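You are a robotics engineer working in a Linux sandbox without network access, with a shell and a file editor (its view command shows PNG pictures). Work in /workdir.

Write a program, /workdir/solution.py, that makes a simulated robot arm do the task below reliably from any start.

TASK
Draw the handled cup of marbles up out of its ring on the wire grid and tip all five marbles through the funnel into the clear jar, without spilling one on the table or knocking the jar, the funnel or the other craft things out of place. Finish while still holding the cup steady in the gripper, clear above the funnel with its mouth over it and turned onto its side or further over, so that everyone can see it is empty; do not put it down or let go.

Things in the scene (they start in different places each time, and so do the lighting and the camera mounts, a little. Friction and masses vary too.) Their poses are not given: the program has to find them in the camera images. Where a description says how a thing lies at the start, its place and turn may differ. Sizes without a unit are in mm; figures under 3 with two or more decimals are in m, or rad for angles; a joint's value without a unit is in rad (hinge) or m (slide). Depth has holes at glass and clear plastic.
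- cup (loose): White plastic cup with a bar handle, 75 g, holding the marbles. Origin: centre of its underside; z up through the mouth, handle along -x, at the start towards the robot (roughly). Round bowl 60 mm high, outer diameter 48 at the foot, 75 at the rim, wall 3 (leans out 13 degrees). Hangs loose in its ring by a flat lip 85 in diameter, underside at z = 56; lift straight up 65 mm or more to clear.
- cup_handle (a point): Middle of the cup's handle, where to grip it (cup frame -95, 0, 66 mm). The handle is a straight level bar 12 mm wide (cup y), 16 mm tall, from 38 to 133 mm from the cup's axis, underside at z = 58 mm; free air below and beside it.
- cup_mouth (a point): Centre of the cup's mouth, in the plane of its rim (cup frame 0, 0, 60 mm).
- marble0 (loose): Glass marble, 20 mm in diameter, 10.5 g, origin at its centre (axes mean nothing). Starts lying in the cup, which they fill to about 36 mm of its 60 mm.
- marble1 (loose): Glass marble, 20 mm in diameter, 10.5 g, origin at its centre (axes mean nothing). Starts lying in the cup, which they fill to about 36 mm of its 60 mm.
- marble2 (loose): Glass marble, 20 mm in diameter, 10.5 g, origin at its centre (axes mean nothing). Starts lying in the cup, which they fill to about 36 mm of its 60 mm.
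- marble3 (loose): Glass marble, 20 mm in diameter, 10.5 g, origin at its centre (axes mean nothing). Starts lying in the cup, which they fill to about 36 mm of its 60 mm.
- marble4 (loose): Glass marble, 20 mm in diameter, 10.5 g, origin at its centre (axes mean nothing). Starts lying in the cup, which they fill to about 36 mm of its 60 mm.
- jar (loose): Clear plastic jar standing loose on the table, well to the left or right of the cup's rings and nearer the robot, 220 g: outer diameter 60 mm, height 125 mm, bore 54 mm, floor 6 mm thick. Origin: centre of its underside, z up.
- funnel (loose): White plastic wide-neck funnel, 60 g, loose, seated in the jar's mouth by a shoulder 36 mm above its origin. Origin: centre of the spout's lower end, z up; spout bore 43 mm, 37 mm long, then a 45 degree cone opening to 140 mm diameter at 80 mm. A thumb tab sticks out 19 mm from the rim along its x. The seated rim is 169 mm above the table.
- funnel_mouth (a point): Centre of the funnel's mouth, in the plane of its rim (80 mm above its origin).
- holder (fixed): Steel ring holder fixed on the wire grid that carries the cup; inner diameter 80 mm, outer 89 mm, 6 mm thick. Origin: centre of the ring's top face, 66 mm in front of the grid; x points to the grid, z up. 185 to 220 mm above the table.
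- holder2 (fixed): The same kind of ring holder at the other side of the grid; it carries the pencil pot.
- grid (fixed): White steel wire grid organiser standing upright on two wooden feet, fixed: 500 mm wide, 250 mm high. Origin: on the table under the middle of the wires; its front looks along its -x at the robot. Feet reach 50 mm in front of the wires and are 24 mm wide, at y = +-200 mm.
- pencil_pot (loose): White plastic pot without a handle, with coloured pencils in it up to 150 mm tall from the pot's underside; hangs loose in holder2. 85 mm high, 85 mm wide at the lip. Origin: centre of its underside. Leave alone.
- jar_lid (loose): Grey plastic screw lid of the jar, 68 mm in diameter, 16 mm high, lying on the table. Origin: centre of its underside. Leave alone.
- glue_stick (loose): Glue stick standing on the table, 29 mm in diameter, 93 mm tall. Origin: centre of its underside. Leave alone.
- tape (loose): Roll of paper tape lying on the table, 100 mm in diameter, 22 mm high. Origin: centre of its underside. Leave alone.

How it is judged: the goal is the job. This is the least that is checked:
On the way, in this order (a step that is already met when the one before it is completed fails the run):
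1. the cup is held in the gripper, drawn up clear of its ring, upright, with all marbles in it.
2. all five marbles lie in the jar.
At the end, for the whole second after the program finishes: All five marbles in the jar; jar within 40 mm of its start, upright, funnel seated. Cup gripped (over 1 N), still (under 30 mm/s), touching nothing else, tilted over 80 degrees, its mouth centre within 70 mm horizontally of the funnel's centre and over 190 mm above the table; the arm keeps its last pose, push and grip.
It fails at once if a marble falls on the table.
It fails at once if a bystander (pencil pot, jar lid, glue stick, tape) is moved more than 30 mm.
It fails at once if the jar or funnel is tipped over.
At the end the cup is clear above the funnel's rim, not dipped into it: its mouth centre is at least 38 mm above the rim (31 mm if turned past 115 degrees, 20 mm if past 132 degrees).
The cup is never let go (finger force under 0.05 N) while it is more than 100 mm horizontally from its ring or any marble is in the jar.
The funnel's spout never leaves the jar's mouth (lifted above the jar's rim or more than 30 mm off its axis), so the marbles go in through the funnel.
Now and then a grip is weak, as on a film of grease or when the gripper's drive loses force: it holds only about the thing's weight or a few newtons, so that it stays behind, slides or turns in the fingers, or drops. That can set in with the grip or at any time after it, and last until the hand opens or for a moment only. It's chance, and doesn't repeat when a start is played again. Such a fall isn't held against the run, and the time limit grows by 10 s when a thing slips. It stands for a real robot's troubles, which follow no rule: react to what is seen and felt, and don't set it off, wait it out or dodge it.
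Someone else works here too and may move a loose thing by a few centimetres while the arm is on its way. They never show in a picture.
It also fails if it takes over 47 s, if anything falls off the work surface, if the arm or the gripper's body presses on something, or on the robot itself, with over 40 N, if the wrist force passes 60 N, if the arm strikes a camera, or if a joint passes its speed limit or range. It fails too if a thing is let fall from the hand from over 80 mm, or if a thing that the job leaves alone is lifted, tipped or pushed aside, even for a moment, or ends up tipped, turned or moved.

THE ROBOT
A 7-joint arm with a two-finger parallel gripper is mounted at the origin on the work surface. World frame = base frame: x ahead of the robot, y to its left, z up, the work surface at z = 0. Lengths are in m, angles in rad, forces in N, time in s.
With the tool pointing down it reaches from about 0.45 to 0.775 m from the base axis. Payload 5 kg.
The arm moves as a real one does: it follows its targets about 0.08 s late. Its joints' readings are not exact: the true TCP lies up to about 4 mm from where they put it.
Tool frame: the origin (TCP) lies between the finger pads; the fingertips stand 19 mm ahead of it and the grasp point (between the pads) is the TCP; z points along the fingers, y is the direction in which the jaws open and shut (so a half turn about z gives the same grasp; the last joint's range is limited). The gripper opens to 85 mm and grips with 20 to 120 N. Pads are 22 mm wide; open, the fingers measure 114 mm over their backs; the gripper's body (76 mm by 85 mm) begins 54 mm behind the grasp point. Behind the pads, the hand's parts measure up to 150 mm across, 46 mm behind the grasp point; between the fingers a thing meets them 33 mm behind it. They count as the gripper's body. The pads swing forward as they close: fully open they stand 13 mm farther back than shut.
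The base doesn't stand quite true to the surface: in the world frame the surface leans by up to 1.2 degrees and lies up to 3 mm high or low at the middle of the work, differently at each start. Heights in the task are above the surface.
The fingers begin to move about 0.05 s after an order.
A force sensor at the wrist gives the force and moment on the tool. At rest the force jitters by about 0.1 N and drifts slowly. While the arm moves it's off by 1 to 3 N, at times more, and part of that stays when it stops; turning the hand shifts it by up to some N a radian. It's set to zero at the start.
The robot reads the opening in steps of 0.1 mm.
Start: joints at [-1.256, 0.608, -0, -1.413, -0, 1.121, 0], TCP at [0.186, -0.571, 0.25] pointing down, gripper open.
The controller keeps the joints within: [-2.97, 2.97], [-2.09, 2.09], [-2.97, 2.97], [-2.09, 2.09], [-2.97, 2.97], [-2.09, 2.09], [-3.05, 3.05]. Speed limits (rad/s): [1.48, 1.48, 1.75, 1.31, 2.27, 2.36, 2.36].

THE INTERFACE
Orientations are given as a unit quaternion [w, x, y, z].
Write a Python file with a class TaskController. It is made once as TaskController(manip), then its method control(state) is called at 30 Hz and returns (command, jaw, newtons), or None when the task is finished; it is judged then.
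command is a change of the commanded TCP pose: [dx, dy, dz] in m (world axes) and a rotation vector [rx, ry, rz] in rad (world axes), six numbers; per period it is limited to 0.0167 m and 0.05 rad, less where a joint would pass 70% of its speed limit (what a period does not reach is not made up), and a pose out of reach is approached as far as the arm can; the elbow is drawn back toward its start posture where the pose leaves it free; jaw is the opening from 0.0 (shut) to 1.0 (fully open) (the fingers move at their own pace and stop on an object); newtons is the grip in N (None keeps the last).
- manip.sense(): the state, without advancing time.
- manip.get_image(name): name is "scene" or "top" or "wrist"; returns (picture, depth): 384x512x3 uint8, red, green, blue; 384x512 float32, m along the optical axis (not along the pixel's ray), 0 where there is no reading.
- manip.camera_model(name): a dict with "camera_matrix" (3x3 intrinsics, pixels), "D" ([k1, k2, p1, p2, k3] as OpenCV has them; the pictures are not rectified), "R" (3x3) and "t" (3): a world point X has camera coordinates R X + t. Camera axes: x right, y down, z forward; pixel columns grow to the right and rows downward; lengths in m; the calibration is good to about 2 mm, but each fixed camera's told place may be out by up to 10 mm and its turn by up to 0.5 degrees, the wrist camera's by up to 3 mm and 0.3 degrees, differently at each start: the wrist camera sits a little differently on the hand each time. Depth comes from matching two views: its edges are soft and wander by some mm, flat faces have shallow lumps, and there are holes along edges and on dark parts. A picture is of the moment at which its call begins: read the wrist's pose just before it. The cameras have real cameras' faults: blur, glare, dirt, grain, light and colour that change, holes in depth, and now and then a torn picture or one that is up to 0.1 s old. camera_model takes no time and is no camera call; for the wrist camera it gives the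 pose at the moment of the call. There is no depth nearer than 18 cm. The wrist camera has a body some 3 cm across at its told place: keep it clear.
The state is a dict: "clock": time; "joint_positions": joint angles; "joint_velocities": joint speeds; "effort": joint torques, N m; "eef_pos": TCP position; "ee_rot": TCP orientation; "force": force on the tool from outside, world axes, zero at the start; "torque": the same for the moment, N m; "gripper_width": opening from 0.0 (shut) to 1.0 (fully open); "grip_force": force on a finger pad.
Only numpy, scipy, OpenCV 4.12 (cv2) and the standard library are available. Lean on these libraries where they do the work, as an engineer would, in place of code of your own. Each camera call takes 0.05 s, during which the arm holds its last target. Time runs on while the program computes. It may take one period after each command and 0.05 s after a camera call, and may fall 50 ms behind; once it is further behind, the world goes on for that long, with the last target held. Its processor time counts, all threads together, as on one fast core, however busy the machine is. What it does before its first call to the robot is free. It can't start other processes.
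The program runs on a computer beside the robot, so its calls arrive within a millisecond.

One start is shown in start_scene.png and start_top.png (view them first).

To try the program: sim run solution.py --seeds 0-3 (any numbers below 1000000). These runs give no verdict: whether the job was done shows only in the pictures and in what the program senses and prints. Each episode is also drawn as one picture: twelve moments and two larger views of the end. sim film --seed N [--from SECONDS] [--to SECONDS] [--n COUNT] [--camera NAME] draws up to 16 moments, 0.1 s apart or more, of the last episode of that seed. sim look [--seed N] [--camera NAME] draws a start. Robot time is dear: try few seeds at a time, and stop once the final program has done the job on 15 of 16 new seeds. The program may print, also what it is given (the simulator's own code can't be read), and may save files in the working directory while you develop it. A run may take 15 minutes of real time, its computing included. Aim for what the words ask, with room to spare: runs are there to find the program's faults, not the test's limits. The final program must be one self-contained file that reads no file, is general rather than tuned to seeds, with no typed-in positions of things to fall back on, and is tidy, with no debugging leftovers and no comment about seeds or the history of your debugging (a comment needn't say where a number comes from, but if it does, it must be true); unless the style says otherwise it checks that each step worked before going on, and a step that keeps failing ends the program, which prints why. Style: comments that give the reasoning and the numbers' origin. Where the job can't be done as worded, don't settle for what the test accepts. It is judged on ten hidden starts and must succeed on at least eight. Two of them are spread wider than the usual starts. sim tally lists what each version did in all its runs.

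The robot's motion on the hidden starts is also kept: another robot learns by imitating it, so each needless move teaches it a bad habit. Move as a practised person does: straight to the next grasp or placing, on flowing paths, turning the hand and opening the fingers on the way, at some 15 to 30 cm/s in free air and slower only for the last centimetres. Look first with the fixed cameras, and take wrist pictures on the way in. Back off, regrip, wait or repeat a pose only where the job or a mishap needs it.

View /workdir/start_scene.png

View /workdir/start_top.png

```bash
cd /workdir; ls -la; sim --help; sim run --help; sim look --help; sim film --help; python -c "import sys,numpy,scipy,cv2;print(sys.version,numpy.__version__,scipy.__version__)"; nproc; pip list 2>/dev/null
```

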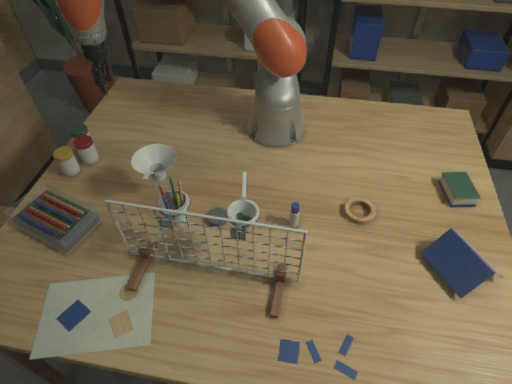

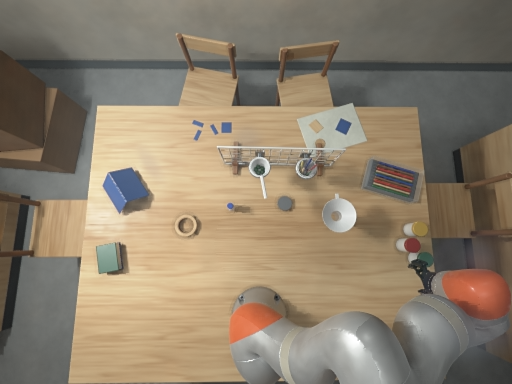

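```text
total 468
drwxr-xr-x  3 agent agent   4096 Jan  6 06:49 .
drwxr-xr-x 23 root  root    4096 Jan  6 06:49 ..
drwxr-xr-x  2 agent agent   4096 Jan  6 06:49 pics
-rw-r--r--  1 agent agent 259333 Jan  1  1970 start_scene.png
-rw-r--r--  1 agent agent 202710 Jan  1  1970 start_top.png
usage: sim [-h] {run,look,film,tally} ...

positional arguments:
  {run,look,film,tally}

options:
  -h, --help            show this help message and exit
usage: sim run [-h] [--seeds SEEDS] [--film] program

positional arguments:
  program

options:
  -h, --help     show this help message and exit
  --seeds SEEDS
  --film
usage: sim look [-h] [--seed SEED] [--camera CAMERA]

options:
  -h, --help       show this help message and exit
  --seed SEED
  --camera CAMERA
usage: sim film [-h] [--seed SEED] [--from START] [--to STOP] [--n N]
                [--camera CAMERA]

options:
  -h, --help       show this help message and exit
  --seed SEED
  --from START
  --to STOP
  --n N
  --camera CAMERA
3.13.15 (main, Aug  5 2026, 12:25:43) [GCC 15.3.0] 2.3.5 1.16.1
4
```

```bash
cd /workdir; mkdir -p dev data; cat > dev/grab.py <<'E'
import numpy as np, pickle, time, os
class TaskController:
    def __init__(s, manip):
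        s.m=manip
    def control(s, st):
        d={'state':st}
        for n in ('scene','top','wrist'):
            d[n]=[s.m.get_image(n) for _ in range(3)]
            d[n+'_cam']=s.m.camera_model(n)
        k=len(os.listdir('/workdir/data'))
        pickle.dump(d,open('/workdir/data/g%02d.pkl'%k,'wb'))
        np.set_printoptions(precision=4,suppress=True)
        if k==0:
            print(st)
            for n in ('scene','top','wrist'): print(n,d[n+'_cam'])
        return None
E
time sim run dev/grab.py --seeds 0-7; ls data pics; sim tally
```

```text
seed 0: ran (1.75 s)
  peaks (forces smoothed over 0.04 s; joint_speed as a share of its limit): {'wrist_N': 0.03, 'joint_speed': 0.0}
  printed:
    {'clock': 0.0, 'joint_positions': array([-1.256 ,  0.6078,  0.    , -1.4132,  0.    ,  1.1206,  0.    ]), 'joint_velocities': array([-0.0022, -0.001 , -0.0017, -0.0005,  0.0012,  0.0032,  0.0004]), 'effort': array([ -0.1879, -57.7659,  -0.5081,  24.1078,  -0.6416,  -0.0438,
             0.0289]), 'eef_pos': array([ 0.1858, -0.5705,  0.2503]), 'ee_rot': array([ 0.    ,  0.8092, -0.5875,  0.    ]), 'force': array([0., 0., 0.]), 'torque': array([-0.0037, -0.0024, -0.0055]), 'grip_force': 0.0, 'gripper_width': 1.0004215456674472}
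    scene {'camera_matrix': array([[370.9653,   0.    , 257.036 ],
           [  0.    , 371.0987, 191.5747],
           [  0.    ,   0.    ,   1.    ]]), 'D': array([ 0.0087, -0.0566, -0.0003,  0.0001,  0.0376]), 'R': array([[-0.1955,  0.9805,  0.0205],
           [ 0.7364,  0.1605, -0.6573],
           [-0.6477, -0.1134, -0.7534]]), 't': array([ 0.0899, -0.2706,  1.5237])}
    top {'camera_matrix': array([[278.496,   0.   , 262.588],
           [  0.   , 278.496, 192.428],
           [  0.   ,   0.   ,   1.   ]]), 'D': array([0., 0., 0., 0., 0.]), 'R': array([[-0.0101, -0.9999, -0.0097],
           [-0.9835,  0.0117, -0.1807],
           [ 0.1808,  0.0077, -0.9835]]), 't': array([-0.0055,  0.5376,  1.2   ])}
    wrist {'camera_matrix': array([[388. ,   0. , 248.3],
           [  0. , 388. , 175.1],
           [  0. ,   0. ,   1. ]]), 'D': array([ 0.16, -0.22,  0.  ,  0.  ,  0.  ]), 'R': array([[-0.9512, -0.3087, -0.0011],
           [-0.2953,  0.909 ,  0.2941],
           [-0.0898,  0.2801, -0.9558]]), 't': array([-0.018 ,  0.5357,  0.5555])}
seed 1: ran (1.9 s, 0.15 s of it while the program computed)
  peaks (forces smoothed over 0.04 s; joint_speed as a share of its limit): {'wrist_N': 0.02, 'joint_speed': 0.0}
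seed 2: ran (1.87 s, 0.12 s of it while the program computed)
  peaks (forces smoothed over 0.04 s; joint_speed as a share of its limit): {'wrist_N': 0.03, 'joint_speed': 0.0}
seed 3: ran (1.81 s, 0.06 s of it while the program computed)
  peaks (forces smoothed over 0.04 s; joint_speed as a share of its limit): {'wrist_N': 0.04, 'joint_speed': 0.0}
seed 4: ran (1.84 s, 0.09 s of it while the program computed)
  peaks (forces smoothed over 0.04 s; joint_speed as a share of its limit): {'wrist_N': 0.03, 'joint_speed': 0.0}
seed 5: ran (1.82 s, 0.07 s of it while the program computed)
  peaks (forces smoothed over 0.04 s; joint_speed as a share of its limit): {'wrist_N': 0.02, 'joint_speed': 0.0}
seed 6: ran (1.75 s)
  peaks (forces smoothed over 0.04 s; joint_speed as a share of its limit): {'wrist_N': 0.03, 'joint_speed': 0.0}
seed 7: ran (1.82 s, 0.07 s of it while the program computed)
  peaks (forces smoothed over 0.04 s; joint_speed as a share of its limit): {'wrist_N': 0.03, 'joint_speed': 0.0}
8 run
data:
g00.pkl
g01.pkl
g02.pkl
g03.pkl
g04.pkl
g05.pkl
g06.pkl
g07.pkl

pics:
version 1, dev/grab.py: 8 runs, on seeds 0-7; peak wrist force 0 N, highest fall 0 mm, largest shift of a thing to be left alone 0 mm
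The program as it stands hasn't run.

real	0m43.824s
user	0m0.049s
sys	0m0.023s
```

```bash
cd /workdir; cat > dev/v.py <<'E'
import numpy as np,pickle,cv2
np.set_printoptions(precision=3,suppress=True)
D=[pickle.load(open('data/g%02d.pkl'%k,'rb')) for k in range(8)]
for n in ('scene','top'):
    ims=[cv2.cvtColor(d[n][0][0],cv2.COLOR_RGB2BGR) for d in D]
    cv2.imwrite('pics/all_%s.png'%n,np.vstack([np.hstack(ims[i:i+3] if i<6 else ims[6:8]+[ims[0]*0]) for i in (0,3,6)]))
for d in D:
    for n in ('scene','top','wrist'):
        c=d[n+'_cam'];print(n,-c['R'].T@c['t'],c['R'][2],c['camera_matrix'][0,0],end=' | ')
    print()
from scipy.spatial.transform import Rotation as R
for d in D[:3]:
    q=d['state']['ee_rot'];Rt=R.from_quat(q,scalar_first=True).as_matrix();c=d['wrist_cam']
    print(Rt.T@(-c['R'].T@c['t']-d['state']['eef_pos']));print(Rt.T@c['R'].T)
d=D[0];rows=[]
for n in ('scene','top','wrist'):
    im,z=d[n][0]
    lo,hi=np.percentile(z[z>0],[2,75])
    col=cv2.applyColorMap(np.clip((z-lo)/(hi-lo)*255,0,255).astype('u1'),cv2.COLORMAP_TURBO);col[z==0]=0
    rows.append(np.hstack([im[...,::-1],col]))
cv2.imwrite('pics/d.png',np.vstack(rows))
E
python dev/v.py
```

View /workdir/pics/all_scene.png

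View /workdir/pics/all_top.png

View /workdir/pics/d.png

```text
scene [1.204 0.128 0.968] [-0.648 -0.113 -0.753] 370.9653333333333 | top [ 0.312 -0.021  1.277] [ 0.181  0.008 -0.983] 278.496 | wrist [ 0.191 -0.648  0.373] [-0.09   0.28  -0.956] 388.0 | 
scene [1.203 0.128 0.96 ] [-0.634 -0.126 -0.763] 370.9653333333333 | top [ 0.291 -0.004  1.296] [ 0.175  0.014 -0.985] 278.496 | wrist [ 0.191 -0.648  0.373] [-0.09   0.28  -0.956] 388.0 | 
scene [1.218 0.135 0.95 ] [-0.647 -0.131 -0.751] 370.9653333333333 | top [0.299 0.002 1.301] [ 0.19  -0.01  -0.982] 278.496 | wrist [ 0.191 -0.648  0.373] [-0.09   0.28  -0.956] 388.0 | 
scene [1.223 0.12  0.91 ] [-0.674 -0.099 -0.732] 370.9653333333333 | top [0.31  0.007 1.296] [ 0.173  0.002 -0.985] 278.496 | wrist [ 0.191 -0.648  0.373] [-0.09   0.28  -0.956] 388.0 | 
scene [1.212 0.113 0.949] [-0.651 -0.115 -0.751] 370.9653333333333 | top [ 0.301 -0.006  1.282] [ 0.178 -0.003 -0.984] 278.496 | wrist [ 0.191 -0.648  0.373] [-0.09   0.28  -0.956] 388.0 | 
scene [1.23  0.161 0.945] [-0.679 -0.129 -0.723] 370.9653333333333 | top [ 0.306 -0.004  1.3  ] [ 0.179  0.012 -0.984] 278.496 | wrist [ 0.191 -0.648  0.373] [-0.09   0.28  -0.956] 388.0 | 
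scene [1.22  0.133 0.949] [-0.658 -0.112 -0.744] 370.9653333333333 | top [ 0.345 -0.014  1.293] [ 0.153  0.    -0.988] 278.496 | wrist [ 0.191 -0.648  0.373] [-0.09   0.28  -0.956] 388.0 | 
scene [1.188 0.11  0.932] [-0.65  -0.113 -0.752] 370.9653333333333 | top [ 0.273 -0.027  1.277] [ 0.206  0.033 -0.978] 278.496 | wrist [ 0.191 -0.648  0.373] [-0.09   0.28  -0.956] 388.0 | 
[ 0.075  0.019 -0.123]
[[-0.001 -0.956 -0.294]
 [ 1.    -0.001 -0.001]
 [ 0.001 -0.294  0.956]]
[ 0.075  0.019 -0.123]
[[-0.001 -0.956 -0.294]
 [ 1.    -0.001 -0.001]
 [ 0.001 -0.294  0.956]]
[ 0.075  0.019 -0.123]
[[-0.001 -0.956 -0.294]
 [ 1.    -0.001 -0.001]
 [ 0.001 -0.294  0.956]]
```

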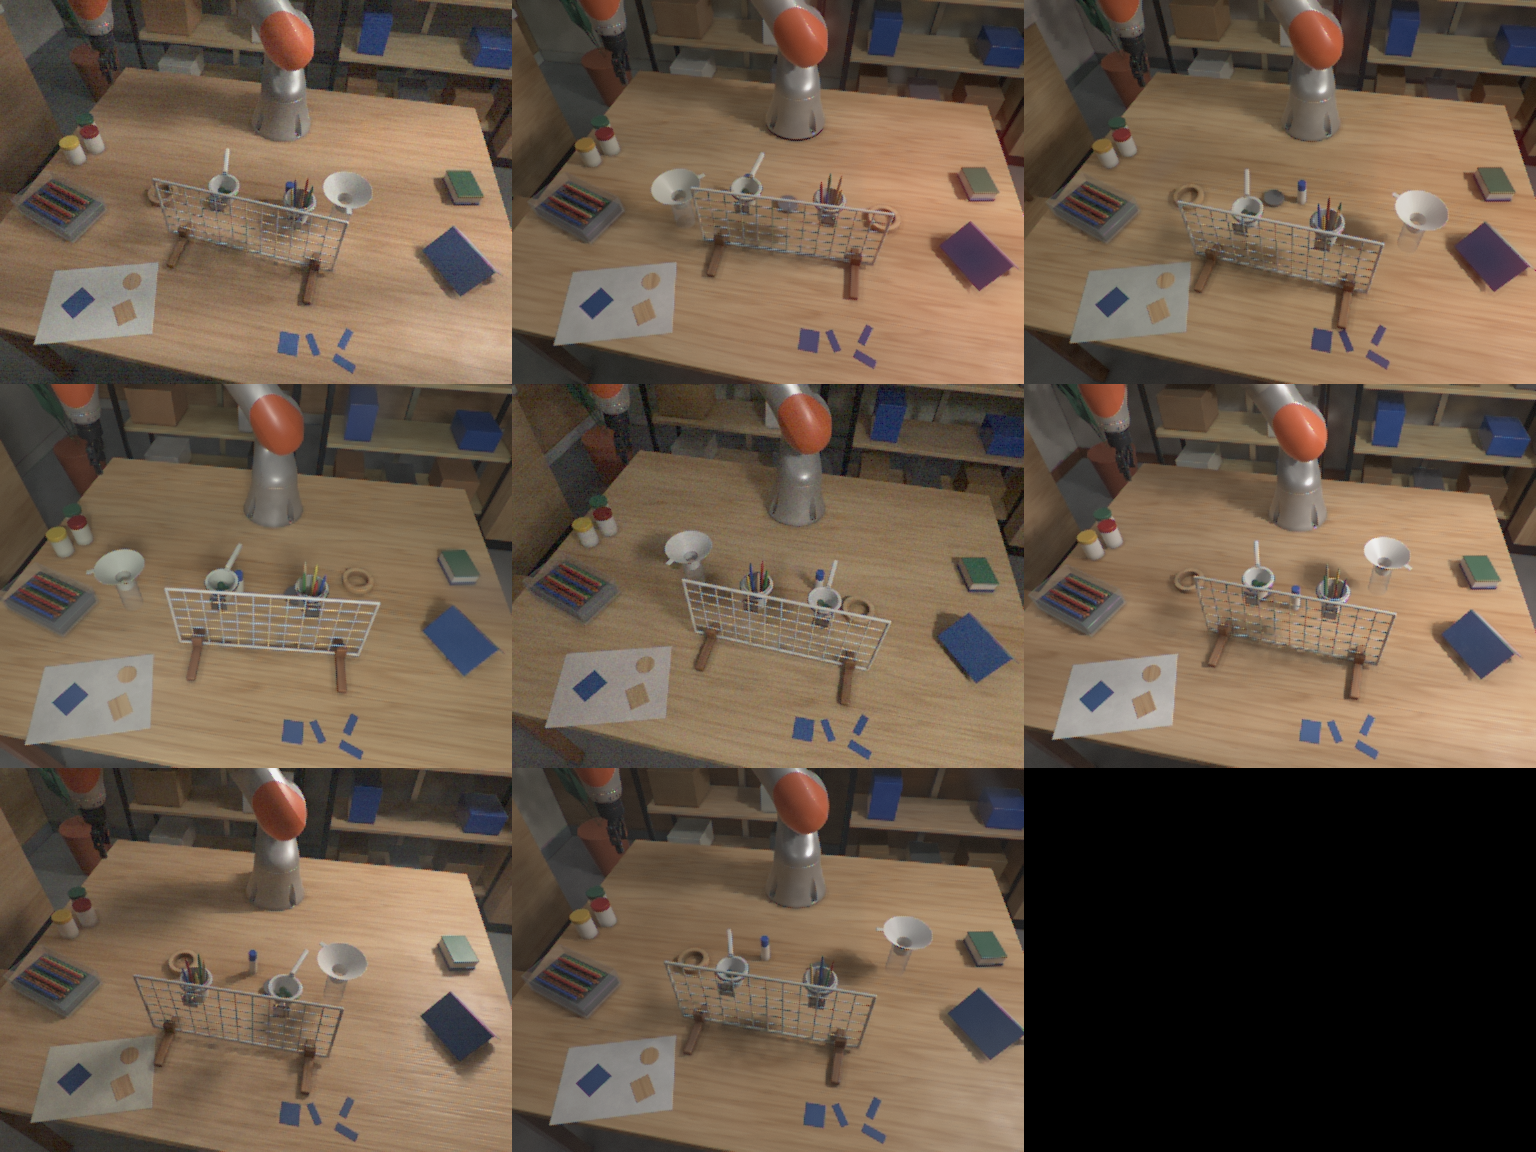

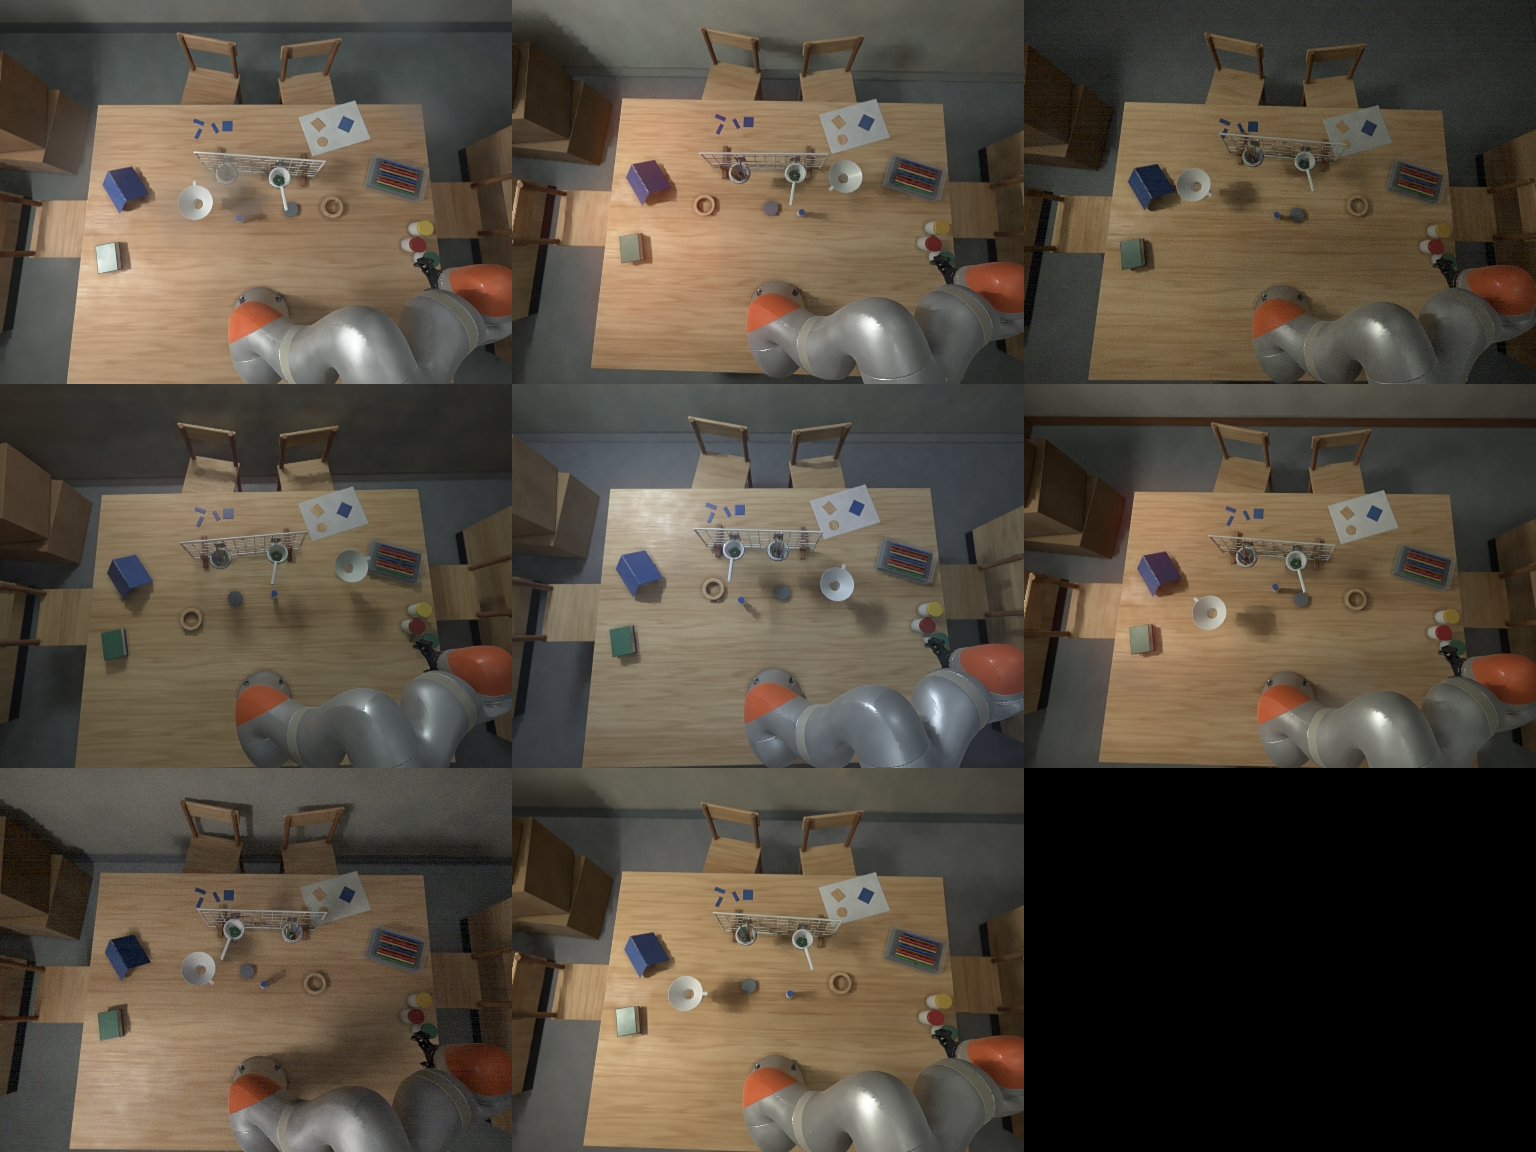

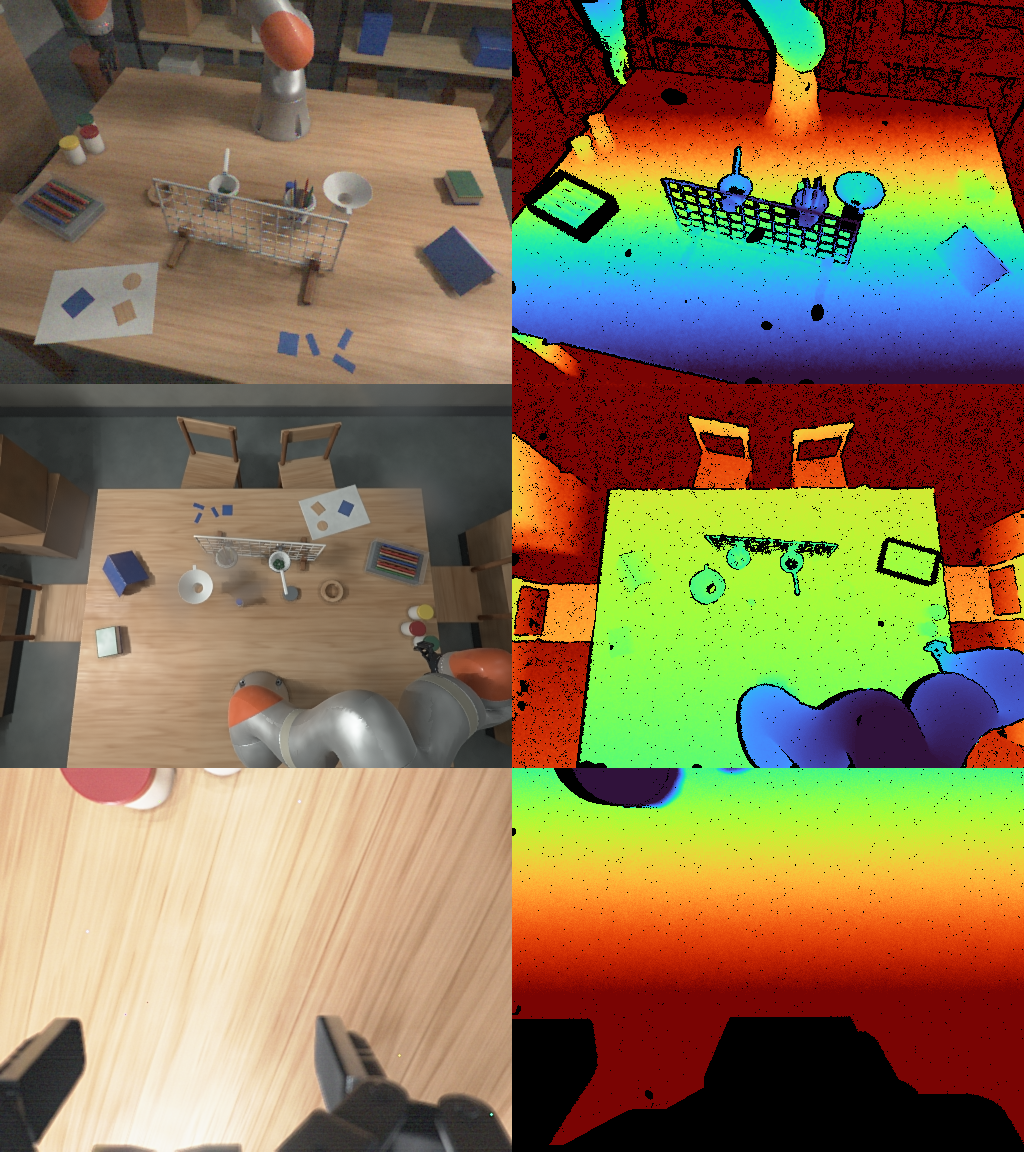

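```bash
cd /workdir; cat > dev/h.py <<'E'
import numpy as np,pickle,cv2
np.set_printoptions(precision=4,suppress=True)
def cloud(z,c):
    v,u=np.nonzero(z>0)
    n=cv2.undistortPoints(np.c_[u,v].astype('f8')[:,None],c['camera_matrix'],c['D'])[:,0]
    P=np.c_[n,np.ones(len(n))]*z[v,u][:,None]
    return (P-c['t'])@c['R'],v,u
rows=[]
for k in range(8):
    d=pickle.load(open('data/g%02d.pkl'%k,'rb'));row=[]
    for n in ('top','scene','wrist'):
        P,v,u=cloud(d[n][0][1],d[n+'_cam'])
        m=(abs(P[:,2])<.03)&((P[:,0]>.15)&(P[:,0]<.85)&(abs(P[:,1])<.6)|(n=='wrist'))
        Q=P[m]
        for t in (.03,.01,.005):
            A=np.c_[Q[:,0]-.5,Q[:,1],np.ones(len(Q))];w=np.linalg.lstsq(A,Q[:,2],rcond=None)[0];r=Q[:,2]-A@w;s=r.std();Q=Q[abs(r)<t]
        print(k,n,w,s)
        if n=='wrist':continue
        h=P[:,2]-np.c_[P[:,0]-.5,P[:,1],np.ones(len(P))]@w
        im=np.zeros((300,750,3),'u1');o=np.argsort(h)
        col=cv2.applyColorMap(np.clip(h/.3*255,0,255).astype('u1')[:,None],cv2.COLORMAP_TURBO)[:,0]
        for i in o[(h[o]>.015)&(h[o]<.35)]:
            cv2.circle(im,(int((.75-P[i,1])*500),int((.85-P[i,0])*500)),1,col[i].tolist(),-1)
        row.append(im)
    rows.append(np.hstack(row))
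cv2.imwrite('pics/h.png',np.vstack(rows[:4]))
d=pickle.load(open('data/g00.pkl','rb'))
a=[cv2.resize(d['scene'][0][0][130:260,150:400,::-1],None,fx=4,fy=4,interpolation=cv2.INTER_CUBIC),cv2.resize(d['top'][0][0][130:260,130:380,::-1],None,fx=4,fy=4,interpolation=cv2.INTER_CUBIC)]
cv2.imwrite('pics/z.png',np.vstack(a))
E
python dev/h.py
```

View /workdir/pics/h.png

View /workdir/pics/z.png

```text
0 top [-0.002   0.0123  0.0099] 0.004474474134276416
0 scene [-0.0068  0.0169  0.01  ] 0.003372325911617731
0 wrist [-0.0033  0.0177  0.0039] 0.0008382589708502576
1 top [0.0198 0.001  0.0029] 0.0046064865070106495
1 scene [ 0.0216  0.0028 -0.0076] 0.0033654916961963753
1 wrist [ 0.0149  0.0119 -0.0012] 0.0008422841436209625
2 top [0.0079 0.0153 0.0041] 0.004594918394213424
2 scene [ 0.0039  0.0218 -0.0075] 0.0034613550041349772
2 wrist [-0.0054  0.0174 -0.0041] 0.0008449352137378246
3 top [-0.0181  0.0065 -0.0064] 0.004602394232209653
3 scene [-0.0154  0.0036 -0.0059] 0.003313309168897451
3 wrist [-0.0227  0.005   0.    ] 0.0008264411570402345
4 top [ 0.0006  0.0181 -0.005 ] 0.004579084828002092
4 scene [-0.004   0.0141  0.0011] 0.0033839785655028834
4 wrist [-0.0074  0.0212 -0.0041] 0.0008482504080702863
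5 top [-0.0147 -0.0033 -0.0016] 0.004588695527348422
5 scene [-0.0162 -0.0027  0.0116] 0.0033787040065671485
5 wrist [-0.0181  0.0028 -0.0002] 0.0008285261928624869
6 top [-0.0123 -0.003   0.002 ] 0.004585968441739159
6 scene [-0.0109  0.004   0.0084] 0.0033689370897968247
6 wrist [-0.0199  0.01    0.0047] 0.0008237676949812203
7 top [0.016  0.0152 0.0027] 0.004527375062638465
7 scene [0.0042 0.0181 0.0051] 0.003204537020084605
7 wrist [0.0008 0.0231 0.0016] 0.0008463163549508735
```

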